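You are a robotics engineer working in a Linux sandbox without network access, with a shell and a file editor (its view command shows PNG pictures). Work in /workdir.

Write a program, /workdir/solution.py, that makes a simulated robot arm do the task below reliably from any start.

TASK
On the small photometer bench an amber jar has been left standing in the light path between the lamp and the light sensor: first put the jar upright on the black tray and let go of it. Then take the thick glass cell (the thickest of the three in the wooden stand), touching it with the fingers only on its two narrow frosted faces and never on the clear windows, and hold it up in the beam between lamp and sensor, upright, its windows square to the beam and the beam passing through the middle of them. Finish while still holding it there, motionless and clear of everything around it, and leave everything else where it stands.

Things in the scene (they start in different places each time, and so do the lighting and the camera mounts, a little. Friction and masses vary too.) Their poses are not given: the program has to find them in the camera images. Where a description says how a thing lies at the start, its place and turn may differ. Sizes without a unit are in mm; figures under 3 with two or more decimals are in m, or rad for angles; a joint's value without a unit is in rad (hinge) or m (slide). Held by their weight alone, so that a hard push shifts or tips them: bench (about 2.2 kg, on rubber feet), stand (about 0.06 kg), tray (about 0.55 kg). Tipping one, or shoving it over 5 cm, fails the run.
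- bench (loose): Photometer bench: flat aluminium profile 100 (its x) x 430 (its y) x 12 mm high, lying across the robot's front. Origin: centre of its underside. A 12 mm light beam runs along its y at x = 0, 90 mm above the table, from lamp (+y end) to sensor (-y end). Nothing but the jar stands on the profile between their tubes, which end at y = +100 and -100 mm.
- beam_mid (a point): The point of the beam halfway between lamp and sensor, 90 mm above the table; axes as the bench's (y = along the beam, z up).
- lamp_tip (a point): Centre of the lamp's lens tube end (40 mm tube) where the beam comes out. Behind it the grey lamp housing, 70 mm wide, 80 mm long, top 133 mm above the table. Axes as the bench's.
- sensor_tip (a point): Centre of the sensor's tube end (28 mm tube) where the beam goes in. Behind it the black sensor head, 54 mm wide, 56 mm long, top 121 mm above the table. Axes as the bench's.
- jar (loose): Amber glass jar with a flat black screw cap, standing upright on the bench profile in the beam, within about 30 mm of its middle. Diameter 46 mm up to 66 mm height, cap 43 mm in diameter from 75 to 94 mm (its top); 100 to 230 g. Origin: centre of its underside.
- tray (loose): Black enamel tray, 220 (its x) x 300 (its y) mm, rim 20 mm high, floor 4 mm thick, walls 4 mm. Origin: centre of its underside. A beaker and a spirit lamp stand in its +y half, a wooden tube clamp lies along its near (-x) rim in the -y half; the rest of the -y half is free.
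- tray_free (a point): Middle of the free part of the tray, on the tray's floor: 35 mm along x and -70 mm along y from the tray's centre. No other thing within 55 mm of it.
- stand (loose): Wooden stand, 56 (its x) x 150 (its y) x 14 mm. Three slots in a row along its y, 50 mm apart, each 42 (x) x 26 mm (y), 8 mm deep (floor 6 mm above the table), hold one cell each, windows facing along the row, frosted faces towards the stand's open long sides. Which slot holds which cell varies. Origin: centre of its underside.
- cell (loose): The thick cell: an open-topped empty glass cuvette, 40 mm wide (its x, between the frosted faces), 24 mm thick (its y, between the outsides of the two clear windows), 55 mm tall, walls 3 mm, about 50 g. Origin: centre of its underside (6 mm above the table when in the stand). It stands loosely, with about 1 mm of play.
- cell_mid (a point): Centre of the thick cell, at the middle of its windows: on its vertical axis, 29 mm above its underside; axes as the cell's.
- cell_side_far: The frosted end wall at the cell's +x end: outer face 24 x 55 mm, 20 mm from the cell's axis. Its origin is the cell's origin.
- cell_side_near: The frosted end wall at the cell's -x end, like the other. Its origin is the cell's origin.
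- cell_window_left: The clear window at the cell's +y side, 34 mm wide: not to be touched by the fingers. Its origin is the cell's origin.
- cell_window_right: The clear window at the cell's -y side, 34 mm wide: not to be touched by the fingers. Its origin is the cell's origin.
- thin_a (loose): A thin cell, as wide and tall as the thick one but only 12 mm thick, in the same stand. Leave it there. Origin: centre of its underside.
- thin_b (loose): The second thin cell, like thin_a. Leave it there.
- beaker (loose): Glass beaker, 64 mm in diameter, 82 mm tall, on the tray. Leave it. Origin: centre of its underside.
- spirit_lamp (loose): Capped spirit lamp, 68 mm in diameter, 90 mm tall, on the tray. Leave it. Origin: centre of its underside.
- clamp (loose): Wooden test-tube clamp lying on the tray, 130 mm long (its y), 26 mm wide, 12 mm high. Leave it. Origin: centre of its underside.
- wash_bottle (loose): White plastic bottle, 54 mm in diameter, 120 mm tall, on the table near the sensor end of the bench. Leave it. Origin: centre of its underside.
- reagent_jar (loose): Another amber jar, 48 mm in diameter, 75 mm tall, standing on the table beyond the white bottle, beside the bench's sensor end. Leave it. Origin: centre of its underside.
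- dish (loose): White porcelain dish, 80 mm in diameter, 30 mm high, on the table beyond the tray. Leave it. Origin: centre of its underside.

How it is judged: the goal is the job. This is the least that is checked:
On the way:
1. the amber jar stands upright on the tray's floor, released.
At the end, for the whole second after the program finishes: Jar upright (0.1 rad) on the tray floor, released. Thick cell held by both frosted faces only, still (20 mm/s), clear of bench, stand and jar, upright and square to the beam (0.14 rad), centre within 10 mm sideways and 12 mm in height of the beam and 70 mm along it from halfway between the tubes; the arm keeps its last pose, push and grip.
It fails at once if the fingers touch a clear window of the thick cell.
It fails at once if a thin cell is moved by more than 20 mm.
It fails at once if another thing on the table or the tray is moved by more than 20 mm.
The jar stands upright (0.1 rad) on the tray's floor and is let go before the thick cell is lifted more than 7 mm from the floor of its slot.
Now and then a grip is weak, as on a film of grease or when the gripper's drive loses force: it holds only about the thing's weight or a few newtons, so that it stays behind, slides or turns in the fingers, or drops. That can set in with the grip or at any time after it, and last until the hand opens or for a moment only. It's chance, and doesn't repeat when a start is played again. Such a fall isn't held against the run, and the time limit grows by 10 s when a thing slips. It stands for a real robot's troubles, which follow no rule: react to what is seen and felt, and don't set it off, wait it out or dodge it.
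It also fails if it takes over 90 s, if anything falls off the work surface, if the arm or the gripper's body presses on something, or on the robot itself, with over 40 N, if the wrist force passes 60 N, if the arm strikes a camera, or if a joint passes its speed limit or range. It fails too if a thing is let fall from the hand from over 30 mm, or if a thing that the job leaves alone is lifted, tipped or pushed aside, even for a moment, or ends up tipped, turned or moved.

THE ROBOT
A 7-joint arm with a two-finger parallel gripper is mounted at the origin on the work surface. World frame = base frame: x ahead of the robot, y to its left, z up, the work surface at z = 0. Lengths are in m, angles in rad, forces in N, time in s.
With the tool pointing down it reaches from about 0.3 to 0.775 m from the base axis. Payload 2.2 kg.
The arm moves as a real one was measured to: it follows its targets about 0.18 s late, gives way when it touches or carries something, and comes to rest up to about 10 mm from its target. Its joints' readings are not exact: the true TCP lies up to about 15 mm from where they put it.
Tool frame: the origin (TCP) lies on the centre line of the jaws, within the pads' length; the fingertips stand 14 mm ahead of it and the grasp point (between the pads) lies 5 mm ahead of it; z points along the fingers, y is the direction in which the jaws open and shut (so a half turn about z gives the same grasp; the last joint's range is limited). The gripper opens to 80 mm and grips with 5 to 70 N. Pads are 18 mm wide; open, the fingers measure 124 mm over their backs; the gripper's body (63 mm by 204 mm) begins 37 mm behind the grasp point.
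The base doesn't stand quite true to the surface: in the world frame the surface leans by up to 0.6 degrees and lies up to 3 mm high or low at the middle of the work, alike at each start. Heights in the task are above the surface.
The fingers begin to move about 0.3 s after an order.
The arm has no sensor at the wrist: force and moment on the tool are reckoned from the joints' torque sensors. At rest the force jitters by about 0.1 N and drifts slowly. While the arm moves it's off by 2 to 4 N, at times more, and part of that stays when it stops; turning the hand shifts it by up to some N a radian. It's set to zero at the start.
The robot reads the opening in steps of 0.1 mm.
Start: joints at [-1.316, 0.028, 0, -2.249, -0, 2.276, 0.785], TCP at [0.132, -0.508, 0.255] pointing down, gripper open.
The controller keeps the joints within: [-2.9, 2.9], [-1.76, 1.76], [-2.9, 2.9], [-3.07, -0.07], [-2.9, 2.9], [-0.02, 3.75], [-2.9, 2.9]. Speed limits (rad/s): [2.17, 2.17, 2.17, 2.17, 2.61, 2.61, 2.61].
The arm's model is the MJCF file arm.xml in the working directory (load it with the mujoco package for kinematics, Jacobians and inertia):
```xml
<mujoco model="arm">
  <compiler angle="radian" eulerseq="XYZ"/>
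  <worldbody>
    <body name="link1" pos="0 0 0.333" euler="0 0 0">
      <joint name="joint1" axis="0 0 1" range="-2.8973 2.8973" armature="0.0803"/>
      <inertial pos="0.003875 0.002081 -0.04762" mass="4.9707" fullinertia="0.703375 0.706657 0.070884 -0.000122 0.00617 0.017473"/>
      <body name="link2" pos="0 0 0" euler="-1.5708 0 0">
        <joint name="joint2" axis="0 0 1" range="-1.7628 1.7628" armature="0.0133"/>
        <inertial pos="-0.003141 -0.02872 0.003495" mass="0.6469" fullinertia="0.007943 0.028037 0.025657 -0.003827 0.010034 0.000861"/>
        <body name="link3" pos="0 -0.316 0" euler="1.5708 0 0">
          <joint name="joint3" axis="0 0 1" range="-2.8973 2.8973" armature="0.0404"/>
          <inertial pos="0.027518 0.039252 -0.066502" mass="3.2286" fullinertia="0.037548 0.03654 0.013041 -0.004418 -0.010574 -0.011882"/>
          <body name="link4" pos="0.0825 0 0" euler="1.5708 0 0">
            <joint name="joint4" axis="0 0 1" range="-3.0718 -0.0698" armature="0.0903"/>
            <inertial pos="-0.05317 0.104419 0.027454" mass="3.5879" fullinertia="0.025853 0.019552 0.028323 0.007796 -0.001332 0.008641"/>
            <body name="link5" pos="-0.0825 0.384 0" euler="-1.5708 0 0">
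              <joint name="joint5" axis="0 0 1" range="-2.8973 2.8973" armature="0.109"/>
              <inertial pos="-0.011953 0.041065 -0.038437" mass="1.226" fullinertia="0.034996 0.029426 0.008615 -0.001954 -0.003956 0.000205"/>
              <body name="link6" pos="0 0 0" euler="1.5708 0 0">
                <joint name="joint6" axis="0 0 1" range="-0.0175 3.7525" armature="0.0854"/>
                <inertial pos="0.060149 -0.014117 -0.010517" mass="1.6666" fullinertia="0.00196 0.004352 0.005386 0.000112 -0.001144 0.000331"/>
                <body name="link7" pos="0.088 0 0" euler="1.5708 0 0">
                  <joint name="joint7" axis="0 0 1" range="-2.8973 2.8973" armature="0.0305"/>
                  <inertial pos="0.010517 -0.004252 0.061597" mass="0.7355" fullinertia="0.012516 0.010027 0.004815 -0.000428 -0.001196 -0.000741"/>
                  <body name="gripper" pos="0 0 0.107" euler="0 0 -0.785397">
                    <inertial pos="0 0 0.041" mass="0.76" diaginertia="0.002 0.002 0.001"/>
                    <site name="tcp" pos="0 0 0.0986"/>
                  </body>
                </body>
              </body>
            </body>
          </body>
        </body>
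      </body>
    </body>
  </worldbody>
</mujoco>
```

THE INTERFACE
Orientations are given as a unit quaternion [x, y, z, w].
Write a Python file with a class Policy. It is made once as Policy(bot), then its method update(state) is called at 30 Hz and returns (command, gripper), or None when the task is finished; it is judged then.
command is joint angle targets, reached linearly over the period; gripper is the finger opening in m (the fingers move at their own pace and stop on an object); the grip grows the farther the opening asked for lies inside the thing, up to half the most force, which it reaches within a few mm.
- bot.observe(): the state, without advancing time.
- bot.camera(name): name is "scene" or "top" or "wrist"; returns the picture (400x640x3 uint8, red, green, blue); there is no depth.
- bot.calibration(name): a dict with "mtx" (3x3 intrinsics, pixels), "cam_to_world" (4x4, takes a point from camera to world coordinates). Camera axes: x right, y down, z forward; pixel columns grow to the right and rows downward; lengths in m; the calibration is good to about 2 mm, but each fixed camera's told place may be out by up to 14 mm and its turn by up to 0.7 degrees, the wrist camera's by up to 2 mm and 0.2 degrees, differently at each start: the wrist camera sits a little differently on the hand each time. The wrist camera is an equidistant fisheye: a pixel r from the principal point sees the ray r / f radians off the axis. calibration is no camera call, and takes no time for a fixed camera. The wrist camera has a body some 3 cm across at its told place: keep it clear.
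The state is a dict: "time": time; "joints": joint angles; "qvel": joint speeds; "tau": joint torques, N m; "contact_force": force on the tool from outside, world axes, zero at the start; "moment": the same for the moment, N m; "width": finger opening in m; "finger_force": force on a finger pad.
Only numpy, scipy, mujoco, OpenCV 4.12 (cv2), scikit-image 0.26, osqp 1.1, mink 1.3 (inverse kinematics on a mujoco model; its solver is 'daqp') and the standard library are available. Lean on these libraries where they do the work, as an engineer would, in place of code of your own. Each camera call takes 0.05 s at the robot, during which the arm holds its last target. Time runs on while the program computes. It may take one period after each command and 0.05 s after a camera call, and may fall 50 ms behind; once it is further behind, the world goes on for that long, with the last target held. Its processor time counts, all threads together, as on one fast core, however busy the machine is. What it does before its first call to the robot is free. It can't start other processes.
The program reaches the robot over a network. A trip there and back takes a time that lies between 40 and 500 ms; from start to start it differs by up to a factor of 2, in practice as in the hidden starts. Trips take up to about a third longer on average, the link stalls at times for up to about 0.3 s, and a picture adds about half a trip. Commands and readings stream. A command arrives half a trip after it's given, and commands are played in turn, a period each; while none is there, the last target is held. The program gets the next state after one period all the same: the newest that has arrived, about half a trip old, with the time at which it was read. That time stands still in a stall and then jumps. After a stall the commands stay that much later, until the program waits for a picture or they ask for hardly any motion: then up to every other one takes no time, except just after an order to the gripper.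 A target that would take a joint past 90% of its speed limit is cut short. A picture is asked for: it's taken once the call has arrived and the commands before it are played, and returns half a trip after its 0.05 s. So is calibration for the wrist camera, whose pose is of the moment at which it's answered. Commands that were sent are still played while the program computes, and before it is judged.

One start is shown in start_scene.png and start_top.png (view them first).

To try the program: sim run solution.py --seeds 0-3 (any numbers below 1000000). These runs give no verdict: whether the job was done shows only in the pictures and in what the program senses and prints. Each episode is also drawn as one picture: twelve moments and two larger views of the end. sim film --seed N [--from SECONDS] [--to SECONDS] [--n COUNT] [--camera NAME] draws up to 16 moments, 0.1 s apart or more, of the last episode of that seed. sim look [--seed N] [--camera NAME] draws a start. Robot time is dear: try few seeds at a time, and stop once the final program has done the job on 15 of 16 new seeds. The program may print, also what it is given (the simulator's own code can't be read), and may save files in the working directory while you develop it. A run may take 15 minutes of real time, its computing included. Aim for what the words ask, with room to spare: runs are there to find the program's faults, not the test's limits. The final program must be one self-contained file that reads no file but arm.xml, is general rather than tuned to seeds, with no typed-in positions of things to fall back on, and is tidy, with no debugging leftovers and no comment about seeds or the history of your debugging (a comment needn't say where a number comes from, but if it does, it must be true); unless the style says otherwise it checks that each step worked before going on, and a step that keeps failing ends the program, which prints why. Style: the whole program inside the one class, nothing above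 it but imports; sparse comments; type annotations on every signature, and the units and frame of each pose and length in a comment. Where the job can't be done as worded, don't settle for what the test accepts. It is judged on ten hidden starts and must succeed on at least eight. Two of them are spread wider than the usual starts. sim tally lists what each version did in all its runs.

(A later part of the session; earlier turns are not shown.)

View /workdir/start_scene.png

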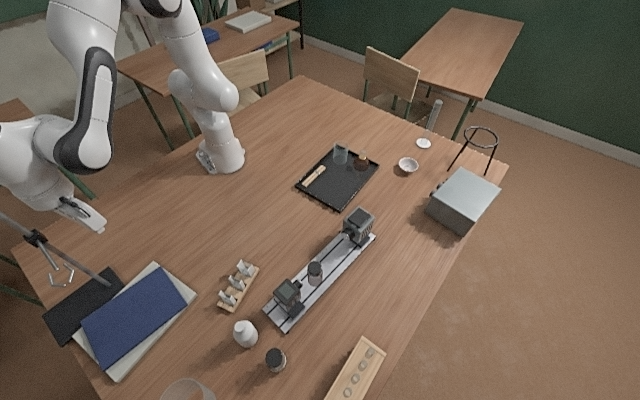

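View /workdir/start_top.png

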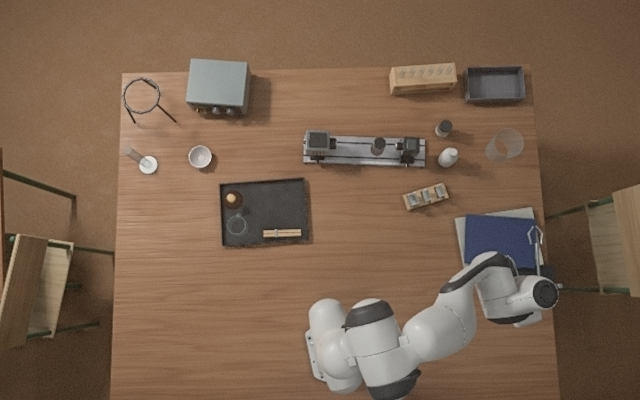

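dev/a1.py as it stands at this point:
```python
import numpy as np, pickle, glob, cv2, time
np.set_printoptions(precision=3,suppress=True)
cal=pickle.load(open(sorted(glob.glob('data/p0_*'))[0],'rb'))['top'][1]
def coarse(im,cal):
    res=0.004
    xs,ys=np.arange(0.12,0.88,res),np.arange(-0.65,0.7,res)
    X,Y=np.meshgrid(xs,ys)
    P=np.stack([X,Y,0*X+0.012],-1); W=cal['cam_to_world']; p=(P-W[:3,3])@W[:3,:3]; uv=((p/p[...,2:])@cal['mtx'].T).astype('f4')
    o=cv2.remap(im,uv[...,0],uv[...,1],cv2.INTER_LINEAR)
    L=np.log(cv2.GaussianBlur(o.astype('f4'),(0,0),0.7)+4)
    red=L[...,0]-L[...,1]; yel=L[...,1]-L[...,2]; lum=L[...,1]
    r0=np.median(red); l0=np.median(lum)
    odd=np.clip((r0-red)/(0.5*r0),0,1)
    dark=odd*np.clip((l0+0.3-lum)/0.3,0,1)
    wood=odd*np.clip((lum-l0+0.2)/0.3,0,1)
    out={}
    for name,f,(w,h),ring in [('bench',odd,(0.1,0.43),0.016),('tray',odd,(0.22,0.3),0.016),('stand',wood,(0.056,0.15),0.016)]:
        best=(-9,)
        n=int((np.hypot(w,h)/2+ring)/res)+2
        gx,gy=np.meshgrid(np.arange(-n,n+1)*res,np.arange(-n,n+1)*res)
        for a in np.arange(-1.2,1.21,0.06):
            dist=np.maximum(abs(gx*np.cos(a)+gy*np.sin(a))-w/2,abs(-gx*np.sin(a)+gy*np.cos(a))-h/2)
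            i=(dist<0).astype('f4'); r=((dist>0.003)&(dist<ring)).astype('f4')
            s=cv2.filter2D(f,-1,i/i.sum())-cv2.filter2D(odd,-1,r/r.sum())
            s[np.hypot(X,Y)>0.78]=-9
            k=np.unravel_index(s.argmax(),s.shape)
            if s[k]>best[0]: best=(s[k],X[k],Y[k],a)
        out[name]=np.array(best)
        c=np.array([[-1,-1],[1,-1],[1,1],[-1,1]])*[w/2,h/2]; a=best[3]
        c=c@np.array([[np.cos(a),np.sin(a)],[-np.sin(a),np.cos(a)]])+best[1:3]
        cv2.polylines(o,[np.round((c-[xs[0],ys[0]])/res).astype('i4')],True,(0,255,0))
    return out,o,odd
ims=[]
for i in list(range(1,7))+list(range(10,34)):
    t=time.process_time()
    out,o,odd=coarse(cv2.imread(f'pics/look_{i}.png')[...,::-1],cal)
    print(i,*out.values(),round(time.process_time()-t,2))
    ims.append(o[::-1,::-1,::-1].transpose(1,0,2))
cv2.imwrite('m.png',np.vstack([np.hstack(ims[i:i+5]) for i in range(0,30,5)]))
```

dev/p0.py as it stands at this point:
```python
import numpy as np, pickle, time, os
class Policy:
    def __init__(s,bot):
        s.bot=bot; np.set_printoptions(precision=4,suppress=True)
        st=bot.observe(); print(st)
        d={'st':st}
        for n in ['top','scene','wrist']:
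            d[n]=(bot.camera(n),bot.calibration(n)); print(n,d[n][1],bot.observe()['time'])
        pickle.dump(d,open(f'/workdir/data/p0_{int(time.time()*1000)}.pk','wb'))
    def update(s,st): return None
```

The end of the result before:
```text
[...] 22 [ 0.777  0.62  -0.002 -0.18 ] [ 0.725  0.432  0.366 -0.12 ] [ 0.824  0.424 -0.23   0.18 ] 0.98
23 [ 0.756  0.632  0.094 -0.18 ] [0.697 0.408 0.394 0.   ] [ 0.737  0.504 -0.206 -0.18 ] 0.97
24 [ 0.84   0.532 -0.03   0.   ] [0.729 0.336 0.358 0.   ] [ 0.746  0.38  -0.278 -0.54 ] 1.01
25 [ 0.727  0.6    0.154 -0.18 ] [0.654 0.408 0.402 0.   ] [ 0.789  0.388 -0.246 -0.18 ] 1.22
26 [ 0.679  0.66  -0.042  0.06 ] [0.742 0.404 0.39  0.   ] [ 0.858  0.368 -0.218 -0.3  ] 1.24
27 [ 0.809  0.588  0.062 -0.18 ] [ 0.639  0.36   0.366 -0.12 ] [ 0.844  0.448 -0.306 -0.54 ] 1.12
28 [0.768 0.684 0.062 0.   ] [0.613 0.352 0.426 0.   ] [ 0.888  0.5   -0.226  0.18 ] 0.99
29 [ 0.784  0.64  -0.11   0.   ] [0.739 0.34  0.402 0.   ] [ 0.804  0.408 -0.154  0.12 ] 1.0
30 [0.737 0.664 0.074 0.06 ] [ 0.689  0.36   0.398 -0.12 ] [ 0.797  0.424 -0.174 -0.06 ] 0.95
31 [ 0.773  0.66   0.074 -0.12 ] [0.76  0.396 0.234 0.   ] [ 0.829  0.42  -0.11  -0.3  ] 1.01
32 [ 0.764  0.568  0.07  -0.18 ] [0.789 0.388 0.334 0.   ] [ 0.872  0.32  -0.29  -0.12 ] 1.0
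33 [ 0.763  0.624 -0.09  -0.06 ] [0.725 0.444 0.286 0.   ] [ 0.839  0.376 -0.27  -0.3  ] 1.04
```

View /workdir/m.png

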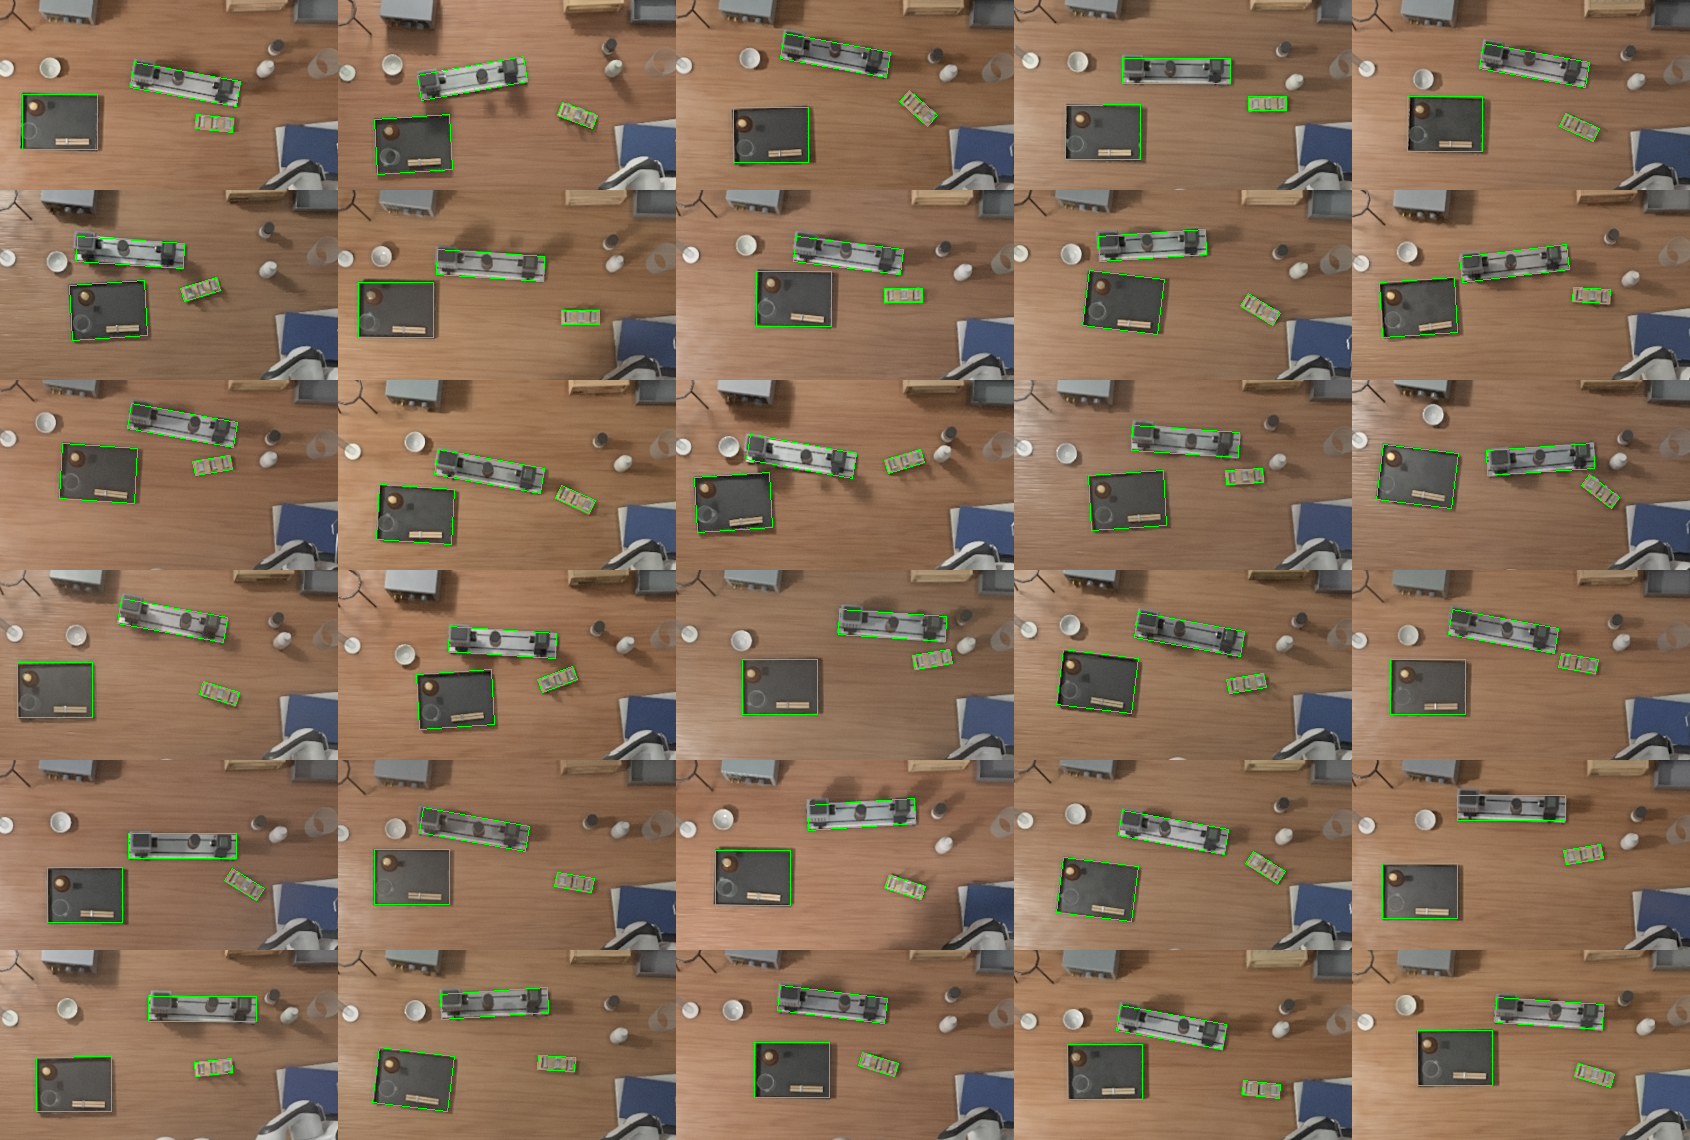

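```bash
cd /workdir; python - <<'E'
src=open('dev/a1.py').read()
co=src[src.index('def coarse'):src.index('ims=[]')]
open('dev/p1.py','w').write('''import numpy as np, pickle, time, cv2, mujoco, mink
from scipy.spatial.transform import Rotation as Rot
'''+co+'''
class Policy:
    def __init__(s,bot):
        s.m=mujoco.MjModel.from_xml_path('arm.xml'); s.d=mujoco.MjData(s.m)
        s.conf=mink.Configuration(s.m); s.task=mink.FrameTask('tcp','site',1.0,1.0); s.post=mink.PostureTask(s.m,cost=[0,0,0.05,0,0,0,0]); s.post.set_target(np.zeros(7))
        s.bot=bot; s.st=bot.observe(); s.q=s.st['joints'].copy(); s.g=0.08; s.log=[]; s.pics=[]; s.bias=np.zeros(7)
        s.gen=s.run()
    def fk(s,q):
        s.d.qpos[:]=q; mujoco.mj_kinematics(s.m,s.d); return s.d.site_xpos[0].copy(), s.d.site_xmat[0].reshape(3,3).copy()
    def ik(s,p,yaw,q):
        R=Rot.from_euler('xz',[np.pi,yaw]).as_matrix()
        s.task.set_target(mink.SE3.from_rotation_and_translation(mink.SO3.from_matrix(R),p)); s.conf.update(q)
        for _ in range(3): s.conf.integrate_inplace(mink.solve_ik(s.conf,[s.task,s.post],1.0,'daqp',1e-5),1.0)
        return s.conf.q
    def move(s,p,yaw,T):
        p0,y0=s.p,s.yaw; n=int(T*30)
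        for i in range(1,n+1):
            u=i/n; u=u**3*(10-15*u+6*u*u); s.p=p0+(p-p0)*u; s.yaw=y0+(yaw-y0)*u
            s.q=s.ik(s.p,s.yaw,s.q); yield
    def wait(s,T):
        for _ in range(int(T*30)): yield
    def snap(s,tag):
        im=s.bot.camera('wrist'); cal=s.bot.calibration('wrist'); st=s.bot.observe()
        s.pics.append((tag,im,cal,st)); print(tag,round(st['time'],2),(s.fk(st['joints'])[0]-s.p).round(4),(st['joints']-s.q).round(4),st['contact_force'].round(1))
    def run(s):
        s.p,R=s.fk(s.q); s.yaw=np.arctan2(R[1,0],R[0,0])
        im=s.bot.camera('top'); cal=s.bot.calibration('top'); o,_,_=coarse(im,cal); print(o)
        yield from s.move(s.p+[0.1,0.12,0.03],s.yaw,1.2)
        for name,zs in [('stand',[0.16,0.12,0.085]),('bench',[0.26,0.19,0.14]),('tray',[0.26])]:
            _,x,y,a=o[name]
            for i,z in enumerate(zs):
                yield from s.move(np.array([x,y,z]),a+np.pi/2,(3 if name=='stand' else 2) if i==0 else 0.8)
                yield from s.wait(1.0); s.snap(name)
            if name=='stand':
                s.g=0.0; yield from s.wait(1.5); s.snap('closed'); s.g=0.04; yield from s.wait(1.2); s.snap('half'); s.g=0.08
            yield from s.move(np.array([x,y,0.26]),s.yaw,1)
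        pickle.dump(dict(o=o,pics=s.pics,log=s.log),open(f'/workdir/data/p1_{o["stand"][1]:.3f}.pk','wb'))
    def update(s,st):
        s.st=st
        try: next(s.gen)
        except StopIteration: return None
        s.log.append((st,s.q.copy(),s.g))
        return s.q,s.g
''')
E
sim run dev/p1.py --seeds 0-1; ls data
```

```text
seed 0: ran (30.57 s, 0.55 s of it while the program computed)
  peaks (forces smoothed over 0.04 s; joint_speed as a share of its limit): {'wrist_N': 1.69, 'joint_speed': 0.52}
  printed:
    {'bench': array([ 0.81919146,  0.556     , -0.07      , -0.18      ]), 'tray': array([7.06160784e-01, 4.00000000e-01, 4.26000000e-01, 1.11022302e-15]), 'stand': array([ 0.793154,  0.4     , -0.19    , -0.06    ])}
    stand 6.44 [-0.0056  0.0036  0.0027] [-0.0074 -0.0223  0.0094 -0.0179  0.     -0.0083  0.0284] [ -6.6 -13.2   0. ]
    stand 8.72 [-0.0044  0.0033  0.0015] [-0.0074 -0.0149  0.0094 -0.0133  0.     -0.0079  0.0283] [ -2.9 -10.2  -0.4]
    stand 10.98 [-0.0055  0.004   0.0028] [-0.0074 -0.0205  0.0094 -0.0194  0.     -0.0062  0.0283] [ -4.8 -12.3   1.6]
    closed 12.93 [-0.0055  0.004   0.0028] [-0.0074 -0.0205  0.0094 -0.0194  0.     -0.0062  0.0283] [ -5.1 -12.1   1.4]
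    half 14.61 [-0.0055  0.004   0.0028] [-0.0074 -0.0205  0.0095 -0.0194  0.     -0.0062  0.0283] [ -5.1 -12.3   1.5]
    bench 19.08 [-0.0051 -0.0003  0.0004] [-0.0112 -0.0202  0.0094 -0.029   0.      0.0218 -0.0166] [ -6.5 -10.8  -1. ]
    bench 21.4 [ 0.0012 -0.0009 -0.    ] [-0.0112  0.0065  0.0094  0.0121  0.     -0.0147 -0.0163] [ -5.5 -11.3  -0.2]
    bench 23.65 [ 0.0004 -0.0007  0.0017] [-0.0112  0.0002  0.0095  0.0083  0.     -0.0162 -0.0163] [ -5.4 -10.9  -0. ]
    tray 28.09 [-0.0016 -0.0052  0.0003] [-0.0164 -0.0195  0.0122 -0.0292  0.      0.0218 -0.0166] [ -4.1 -11.2  -2.2]
seed 1: ran (32.18 s, 0.74 s of it while the program computed)
  peaks (forces smoothed over 0.04 s; joint_speed as a share of its limit): {'wrist_N': 1.7, 'joint_speed': 0.48}
  printed:
    {'bench': array([0.69398123, 0.564     , 0.162     , 0.18      ]), 'tray': array([0.78570628, 0.3       , 0.398     , 0.06      ]), 'stand': array([ 0.88575906,  0.416     , -0.258     , -0.36      ])}
    stand 6.83 [-0.0058  0.0051  0.003 ] [-0.0069 -0.0241  0.0093 -0.0221  0.     -0.0058  0.0285] [-4.3  8.1  1.9]
    stand 9.28 [-0.0048  0.0047  0.0016] [-0.0069 -0.0167  0.0093 -0.0177  0.     -0.0055  0.0284] [-0.9  7.7  2.7]
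    stand 11.69 [-0.0051  0.005   0.0031] [-0.0069 -0.0211  0.0093 -0.0212  0.     -0.0049  0.0283] [-0.9  8.9  1.1]
    closed 13.78 [-0.0051  0.005   0.0031] [-0.0069 -0.0211  0.0093 -0.0212  0.     -0.0049  0.0283] [-0.9  8.8  1.3]
    half 15.62 [-0.0051  0.005   0.0031] [-0.0069 -0.0211  0.0093 -0.0212  0.     -0.0049  0.0283] [-0.7  8.8  1. ]
    bench 20.24 [-0.0044 -0.0023  0.0003] [-0.0147 -0.0194  0.0129 -0.0291  0.      0.022  -0.0118] [-4.7  5.4 -0. ]
    bench 22.59 [ 0.0018 -0.0004  0.0004] [-0.0147  0.0066  0.0129  0.0137  0.     -0.0158 -0.0118] [-4.7  8.2  2.4]
    bench 24.97 [ 0.0009 -0.0005  0.001 ] [-0.0147  0.0024  0.0128  0.0095  0.     -0.0154 -0.0118] [-3.5  7.5  0.9]
    tray 29.62 [ 0.0056  0.0029 -0.0009] [-0.0162  0.0234  0.0109  0.029   0.     -0.0194 -0.0185] [-2.3  7.1 -1.1]
seed 0 drawn, picture: /workdir/pics/film_4_0.png
seed 1 drawn, picture: /workdir/pics/film_4_1.png
2 run
p0_1799216433164.pk
p0_1799216433428.pk
p1_0.400.pk
p1_0.416.pk
```

```bash
cd /workdir; python -c "
import cv2,numpy as np,pickle
for k,f in enumerate(['0.400','0.416']):
    D=pickle.load(open(f'data/p1_{f}.pk','rb')); ims=[p[1][...,::-1] for p in D['pics']]
    cv2.imwrite(f'm{k}.png',np.vstack([np.hstack(ims[i:i+3]) for i in (0,3,6)]))
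"
```

View /workdir/m0.png

View /workdir/m1.png

View /workdir/pics/film_4_0.png

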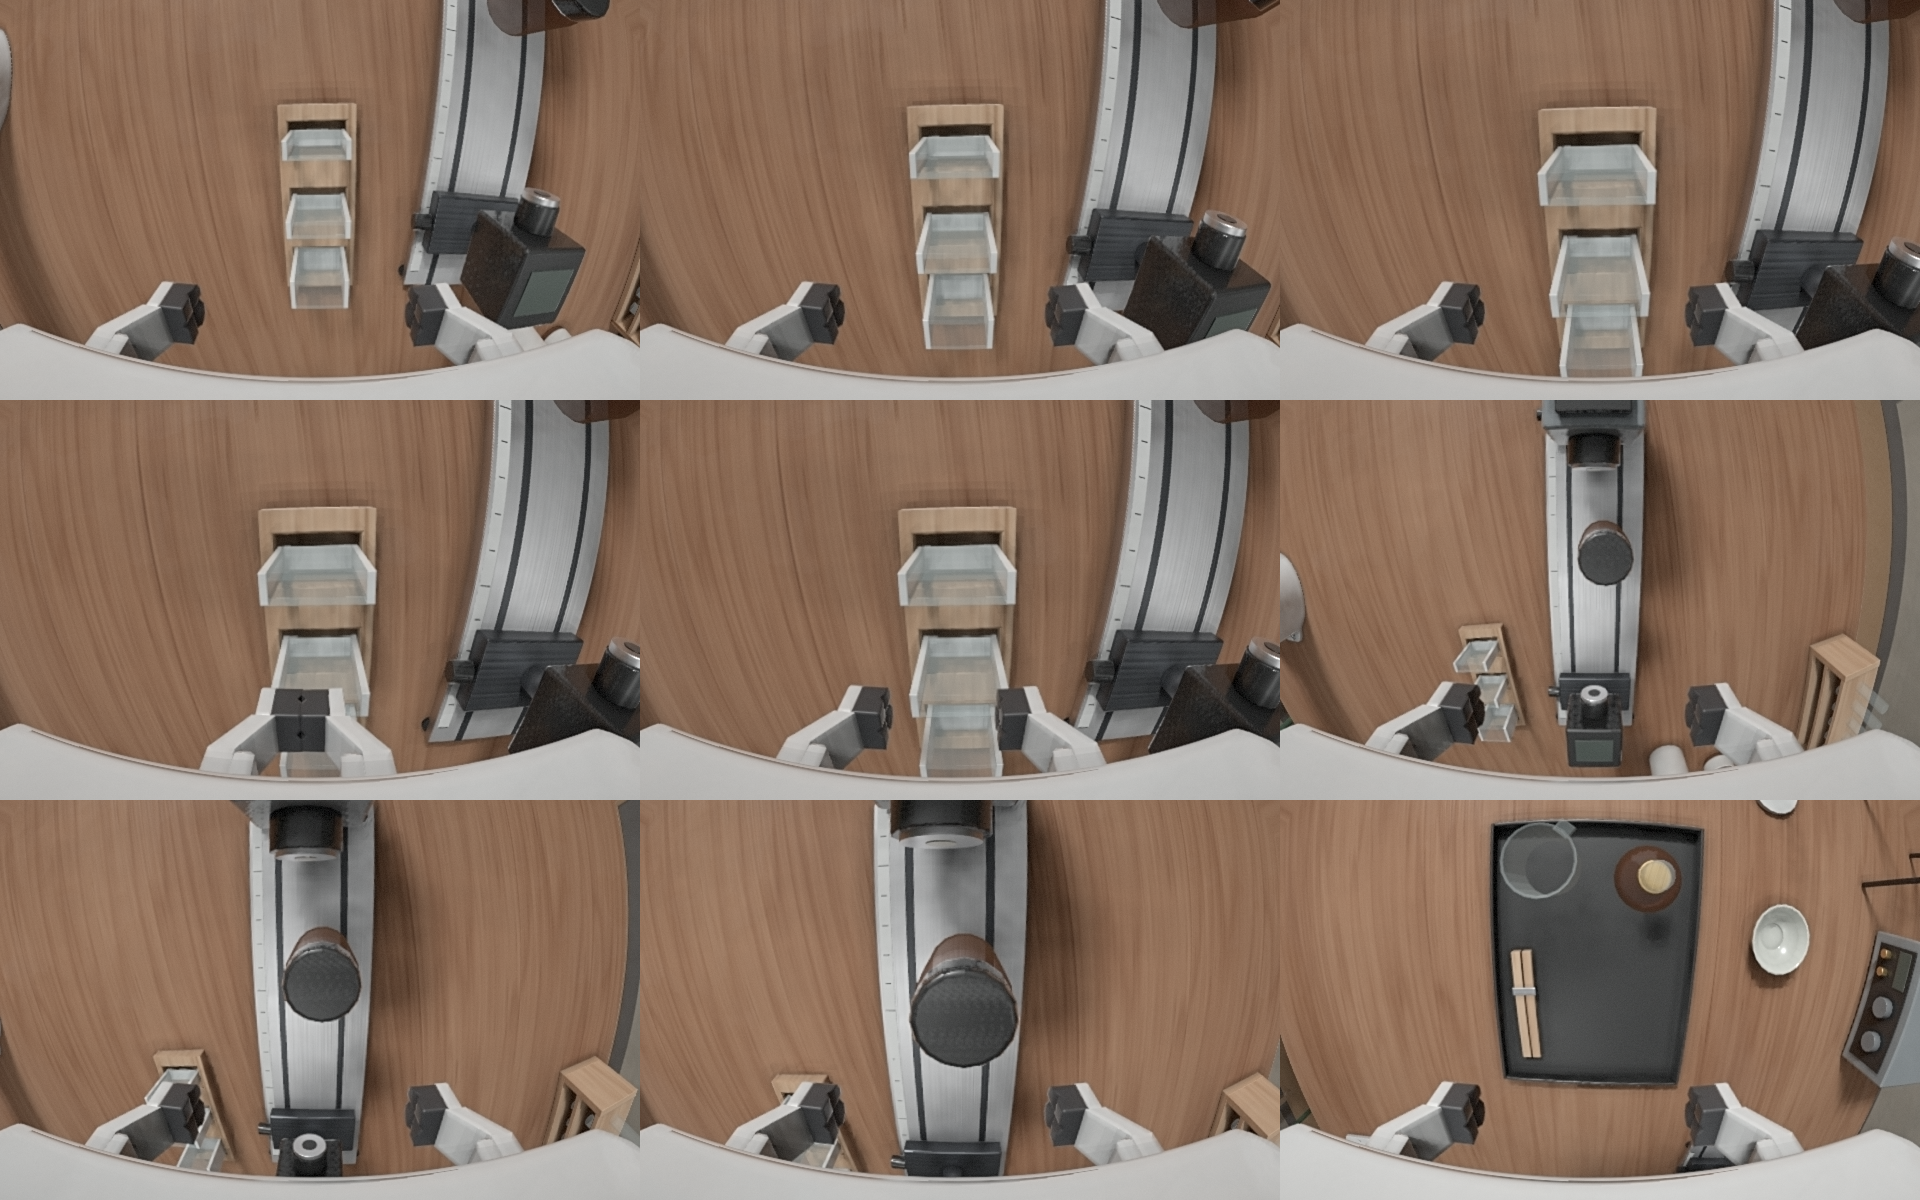

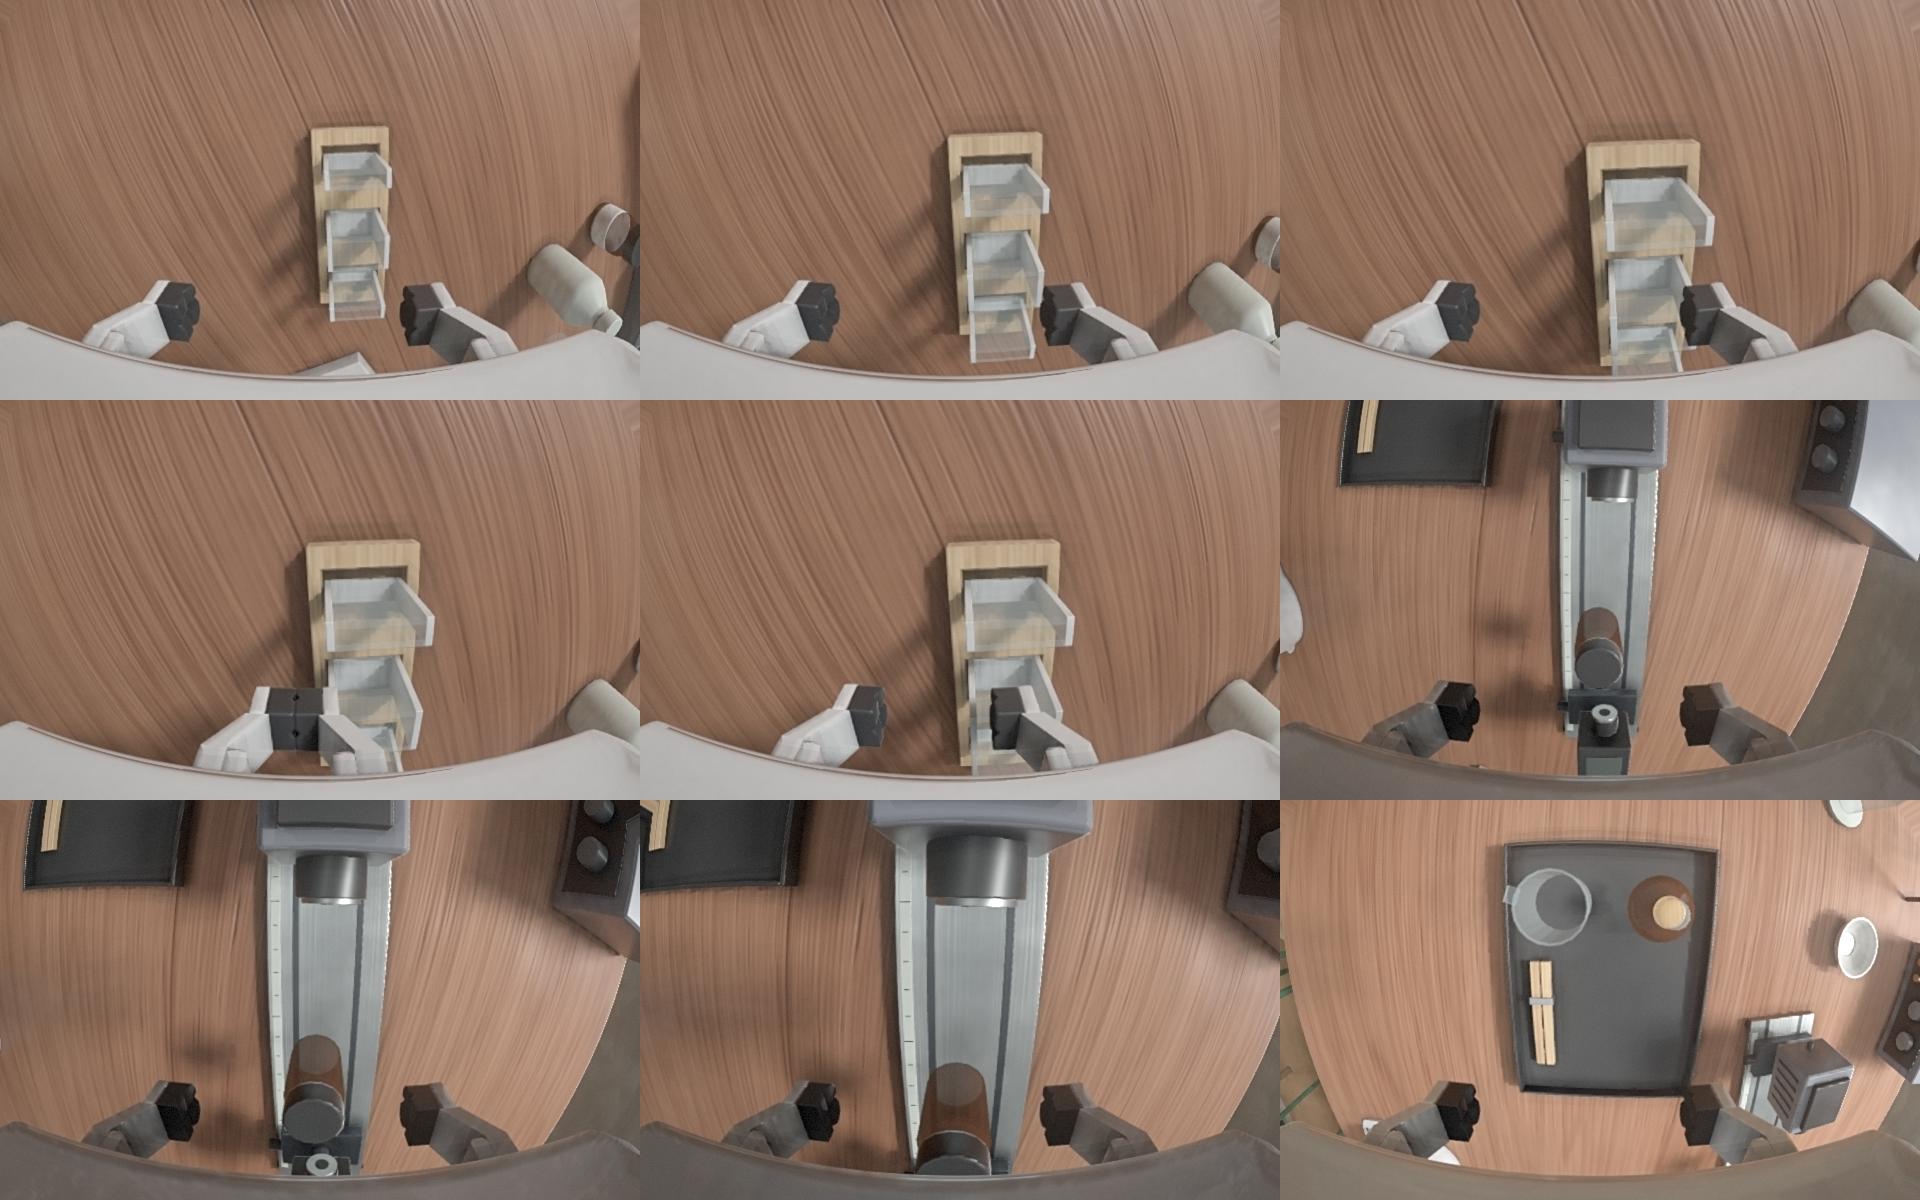

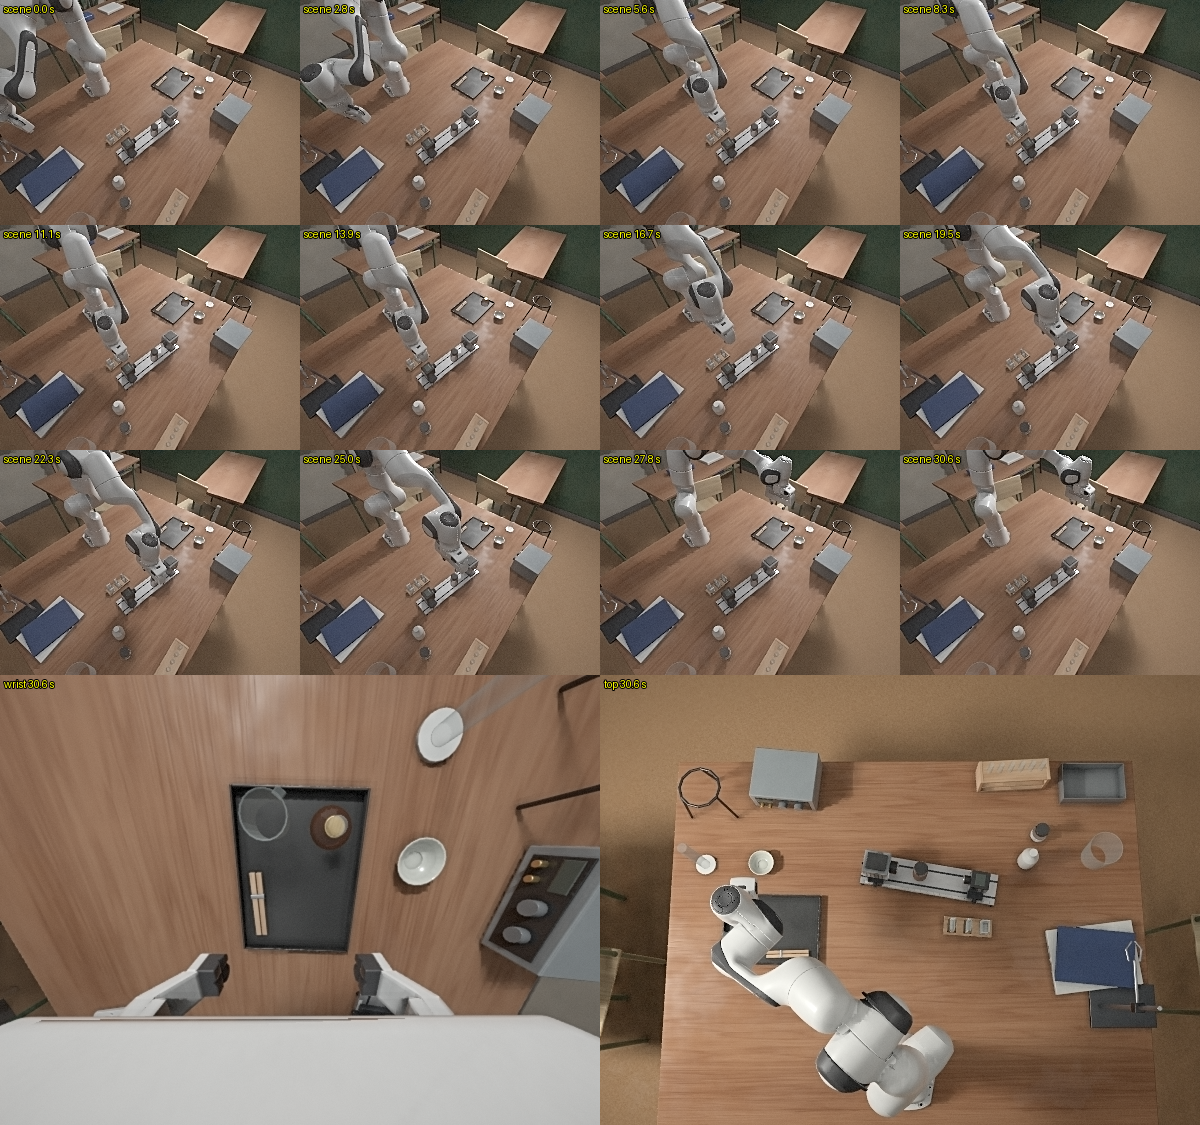

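```bash
cd /workdir; cat > dev/plot.py <<'E'
import numpy as np, cv2
def plot(rows,fn,W=1600,H=170):
    out=[]
    for name,series in rows:
        im=np.full((H,W,3),255,'u1')
        t0=min(s[0].min() for s in series); t1=max(s[0].max() for s in series); lo=min(s[1].min() for s in series); hi=max(s[1].max() for s in series)+1e-9
        Y=lambda v:(H-8-(v-lo)/(hi-lo)*(H-16)); X=lambda t:(t-t0)/(t1-t0)*(W-1)
        for t in range(int(t0)+1,int(t1)+1): cv2.line(im,(int(X(t)),0),(int(X(t)),H),(230,230,230)); cv2.putText(im,str(t),(int(X(t)),H-2),0,0.3,(0,0,0))
        cv2.line(im,(0,int(Y(0))),(W,int(Y(0))),(150,150,150))
        for (t,v),c in zip(series,[(0,0,220),(0,160,0),(220,0,0),(0,0,0)]): cv2.polylines(im,[np.stack([X(t),Y(v)],1).astype('i4')],False,c,1,cv2.LINE_AA)
        cv2.putText(im,f'{name} [{lo:.4f},{hi:.4f}]',(5,14),0,0.5,(0,0,0)); im[-1]=0; out.append(im)
    cv2.imwrite(fn,np.vstack(out))
E
cat > dev/a2.py <<'E'
import numpy as np, pickle, mujoco
from plot import plot
np.set_printoptions(precision=3,suppress=True,linewidth=150)
m=mujoco.MjModel.from_xml_path('arm.xml'); d=mujoco.MjData(m)
def K(q,kx):
    d.qpos[:]=q; mujoco.mj_forward(m,d); J=np.zeros((6,7)); mujoco.mj_jacSite(m,d,J[:3],J[3:],0)
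    return J.T@np.diag([kx]*3+[15]*3)@J+np.diag([40,30,50,25,35,25,10])
D=pickle.load(open('data/p1_0.400.pk','rb')); L=D['log']
t=np.array([l[0]['time'] for l in L]); q=np.array([l[0]['joints'] for l in L]); c=np.array([l[1] for l in L]); v=np.array([l[0]['qvel'] for l in L])
for kx in (400,750):
  for tag,im,cal,st in D['pics']:
    i=np.searchsorted(t,st['time'])-1; print(tag,K(q[i],kx)@(c[i]-q[i]))
F=np.array([l[0]['contact_force'] for l in L])
plot([(f'e{j}',[(t,np.clip(c[:,j]-q[:,j],-.06,.06)),(t,np.clip(v[:,j]*.2,-.06,.06))]) for j in range(7)]+[('F',[(t,F[:,k]) for k in range(3)])],'m.png')
print(np.diff(t)[:150]); print(np.array([l[0]['width'] for l in L])[250:350]);print(np.array([l[0]['finger_force'] for l in L])[250:350])
E
python dev/a2.py
```

View /workdir/m.png

```text
stand [ 0.543  0.618 -0.222  1.422 -0.343  0.722 -0.679]
stand [ 0.503  0.17  -0.274  1.334 -0.365  0.681 -0.677]
stand [ 0.47   0.353 -0.327  1.69  -0.374  0.689 -0.677]
closed [ 0.47   0.352 -0.327  1.691 -0.374  0.689 -0.677]
half [ 0.472  0.337 -0.325  1.696 -0.374  0.687 -0.677]
bench [ 0.425  0.74  -0.491  1.231  0.17  -0.334  0.389]
bench [ 0.409 -0.252 -0.506 -0.387  0.157  0.401  0.378]
bench [ 0.383  0.274 -0.532 -0.428  0.155  0.427  0.375]
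tray [ 1.025  0.681 -0.24   1.234  0.195 -0.335  0.349]
stand [ 0.415  0.621 -0.349  2.225 -0.354  1.12  -0.679]
stand [ 0.34   0.009 -0.443  2.129 -0.368  1.02  -0.677]
stand [ 0.279  0.19  -0.535  2.677 -0.369  1.09  -0.677]
closed [ 0.279  0.189 -0.535  2.679 -0.368  1.091 -0.677]
half [ 0.281  0.165 -0.532  2.69  -0.369  1.09  -0.677]
bench [ 0.602  0.686 -0.313  1.844  0.203  0.017  0.389]
bench [ 0.564 -0.182 -0.346 -0.581  0.178  0.31   0.378]
bench [ 0.513  0.628 -0.396 -0.727  0.168  0.343  0.375]
tray [1.508 0.606 0.246 1.835 0.285 0.011 0.349]
[0.775 0.033 0.025 0.033 0.075 0.025 0.033 0.033 0.033 0.033 0.017 0.033 0.025 0.033 0.05  0.033 0.017 0.033 0.033 0.067 0.008 0.025 0.033 0.033
 0.033 0.05  0.042 0.033 0.042 0.033 0.017 0.017 0.033 0.05  0.033 0.042 0.033 0.025 0.033 0.042 0.033 0.008 0.033 0.033 0.058 0.008 0.033 0.033
 0.05  0.033 0.033 0.033 0.033 0.025 0.008 0.033 0.075 0.025 0.008 0.033 0.058 0.033 0.    0.033 0.033 0.067 0.05  0.025 0.    0.033 0.033 0.067
 0.033 0.033 0.017 0.033 0.042 0.033 0.042 0.033 0.042 0.033 0.008 0.033 0.033 0.042 0.033 0.033 0.033 0.042 0.033 0.    0.033 0.075 0.025 0.033
 0.033 0.025 0.033 0.05  0.033 0.025 0.033 0.025 0.033 0.042 0.033 0.033 0.033 0.017 0.025 0.033 0.058 0.033 0.033 0.033 0.033 0.033 0.033 0.042
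 0.033 0.025 0.033 0.033 0.    0.033 0.033 0.058 0.05  0.033 0.025 0.033 0.033 0.033 0.017 0.033 0.033 0.033 0.033 0.017 0.033 0.058 0.05  0.033
 0.025 0.033 0.033 0.033 0.033 0.033]
[0.08  0.08  0.08  0.08  0.08  0.08  0.08  0.08  0.08  0.08  0.08  0.08  0.08  0.08  0.08  0.08  0.08  0.08  0.08  0.08  0.08  0.08  0.08  0.08
 0.08  0.08  0.08  0.08  0.08  0.08  0.077 0.076 0.073 0.07  0.068 0.065 0.06  0.057 0.054 0.05  0.046 0.042 0.039 0.036 0.036 0.033 0.029 0.024
 0.019 0.015 0.015 0.012 0.006 0.003 0.002 0.001 0.001 0.    0.    0.    0.    0.    0.    0.    0.    0.    0.    0.    0.    0.    0.    0.
 0.    0.001 0.003 0.005 0.008 0.011 0.014 0.018 0.021 0.024 0.028 0.032 0.035 0.038 0.039 0.039 0.04  0.04  0.04  0.04  0.04  0.04  0.04  0.04
 0.04  0.04  0.04  0.04 ]
[0. 0. 0. 0. 0. 0. 0. 0. 0. 0. 0. 0. 0. 0. 0. 0. 0. 0. 0. 0. 0. 0. 0. 0. 0. 0. 0. 0. 0. 0. 0. 0. 0. 0. 0. 0. 0. 0. 0. 0. 0. 0. 0. 0. 0. 0. 0. 0. 0.
 0. 0. 0. 0. 0. 0. 0. 0. 0. 0. 0. 0. 0. 0. 0. 0. 0. 0. 0. 0. 0. 0. 0. 0. 0. 0. 0. 0. 0. 0. 0. 0. 0. 0. 0. 0. 0. 0. 0. 0. 0. 0. 0. 0. 0. 0. 0. 0. 0.
 0. 0.]
```

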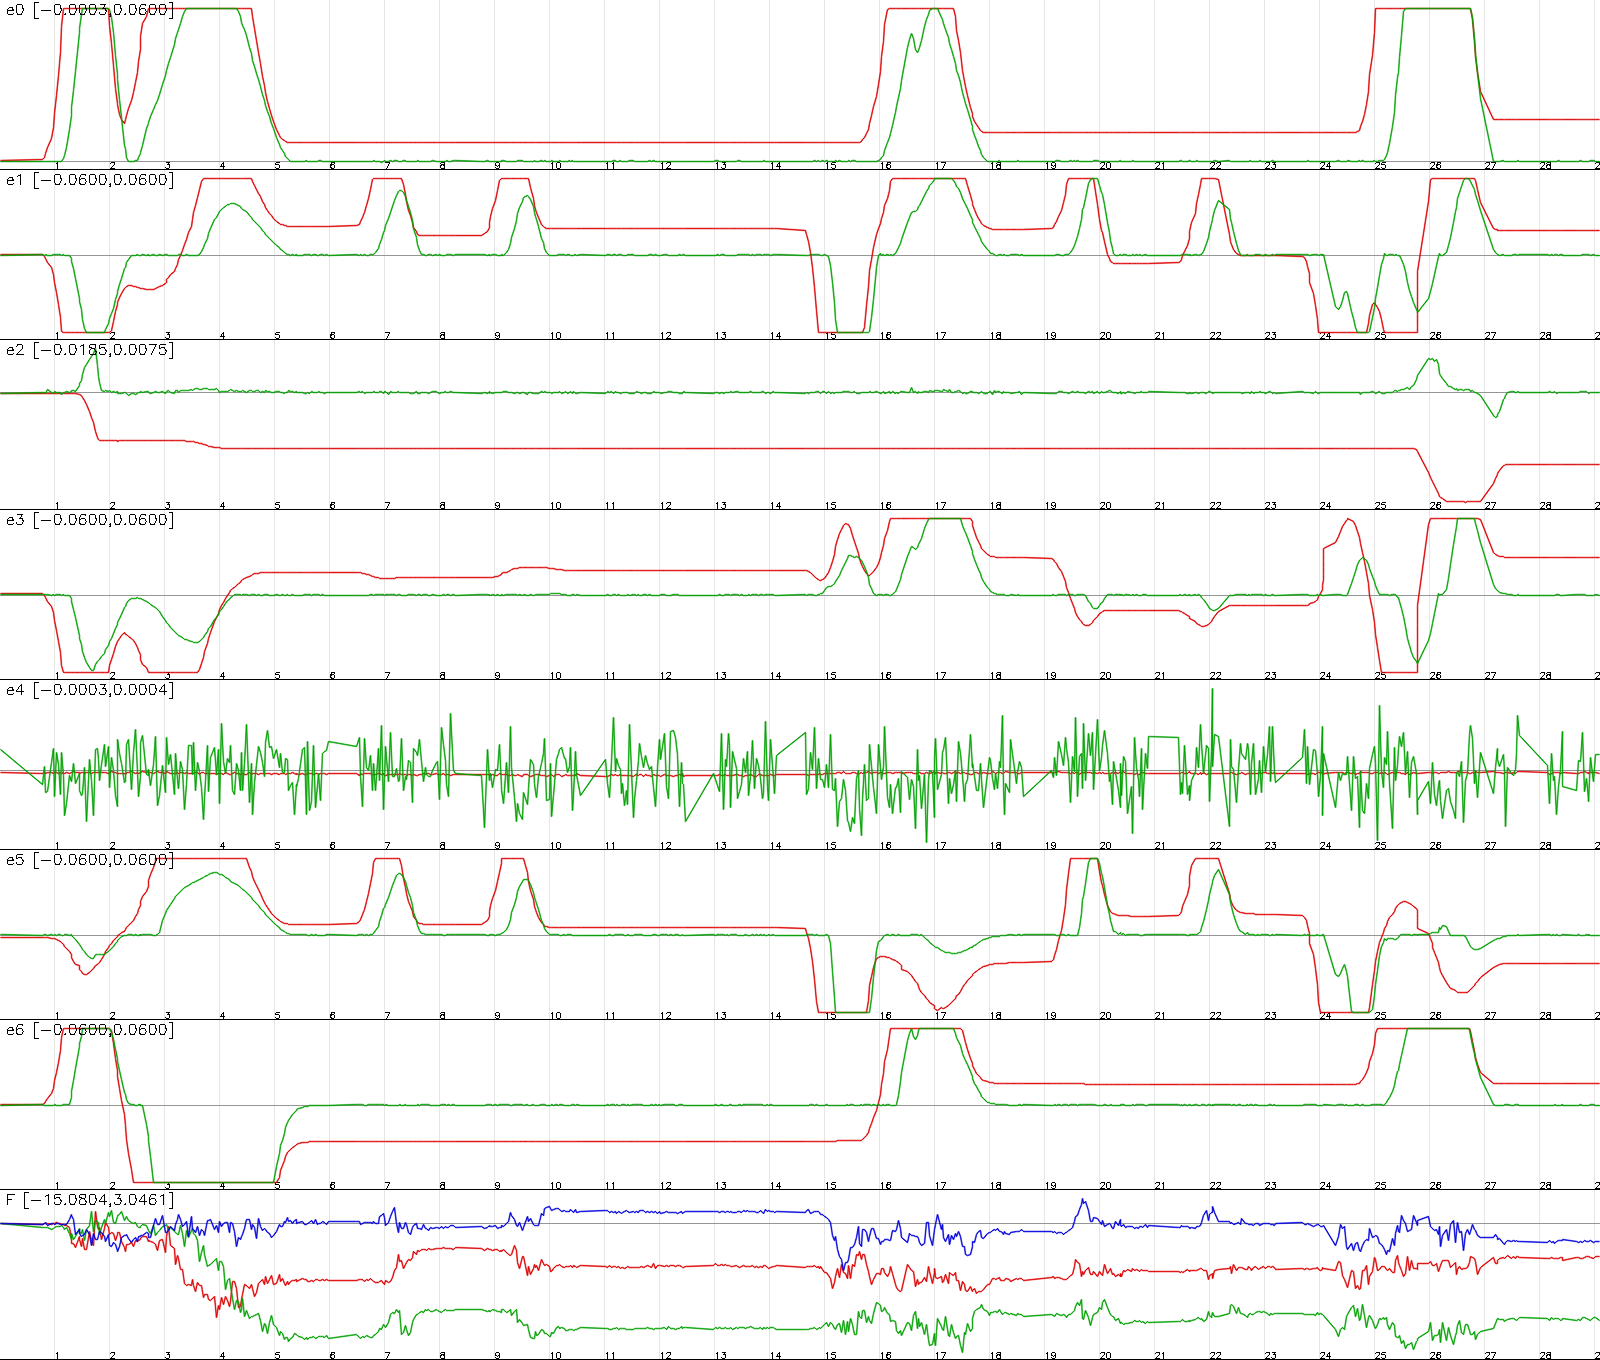

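```bash
cd /workdir; python - <<'E'
src=open('dev/p1.py').read()
a=src.index("        im=s.bot.camera('top')"); b=src.index("    def update")
open('dev/p2.py','w').write(src[:a]+'''        yield from s.move(s.p+[0.1,0.12,0.03],s.yaw,1.2)
        for p in ([0.42,-0.2,0.24],[0.63,0.05,0.28]):
            yield from s.move(np.array(p),np.pi/2,3); q0=s.q.copy()
            T=np.array([5.3,6.1,4.3,7.3,4.9,3.7,5.7]); A=np.array([.06,.06,.06,.07,.08,.07,.09])
            for i in range(900):
                t=i/30; s.q=q0+A*np.sin(2*np.pi*t/T)*min(1,t,(30-t))*(0.8+0.3*np.sin(t*0.33)); yield
            s.q=q0
        pickle.dump(dict(log=s.log),open(f'/workdir/data/p2.pk','wb'))
'''+src[b:])
E
sim run dev/p2.py --seeds 2
```

```text
seed 2: ran (68.8 s)
  peaks (forces smoothed over 0.04 s; joint_speed as a share of its limit): {'wrist_N': 1.13, 'joint_speed': 0.54}
seed 2 drawn, picture: /workdir/pics/film_5_2.png
1 run
```

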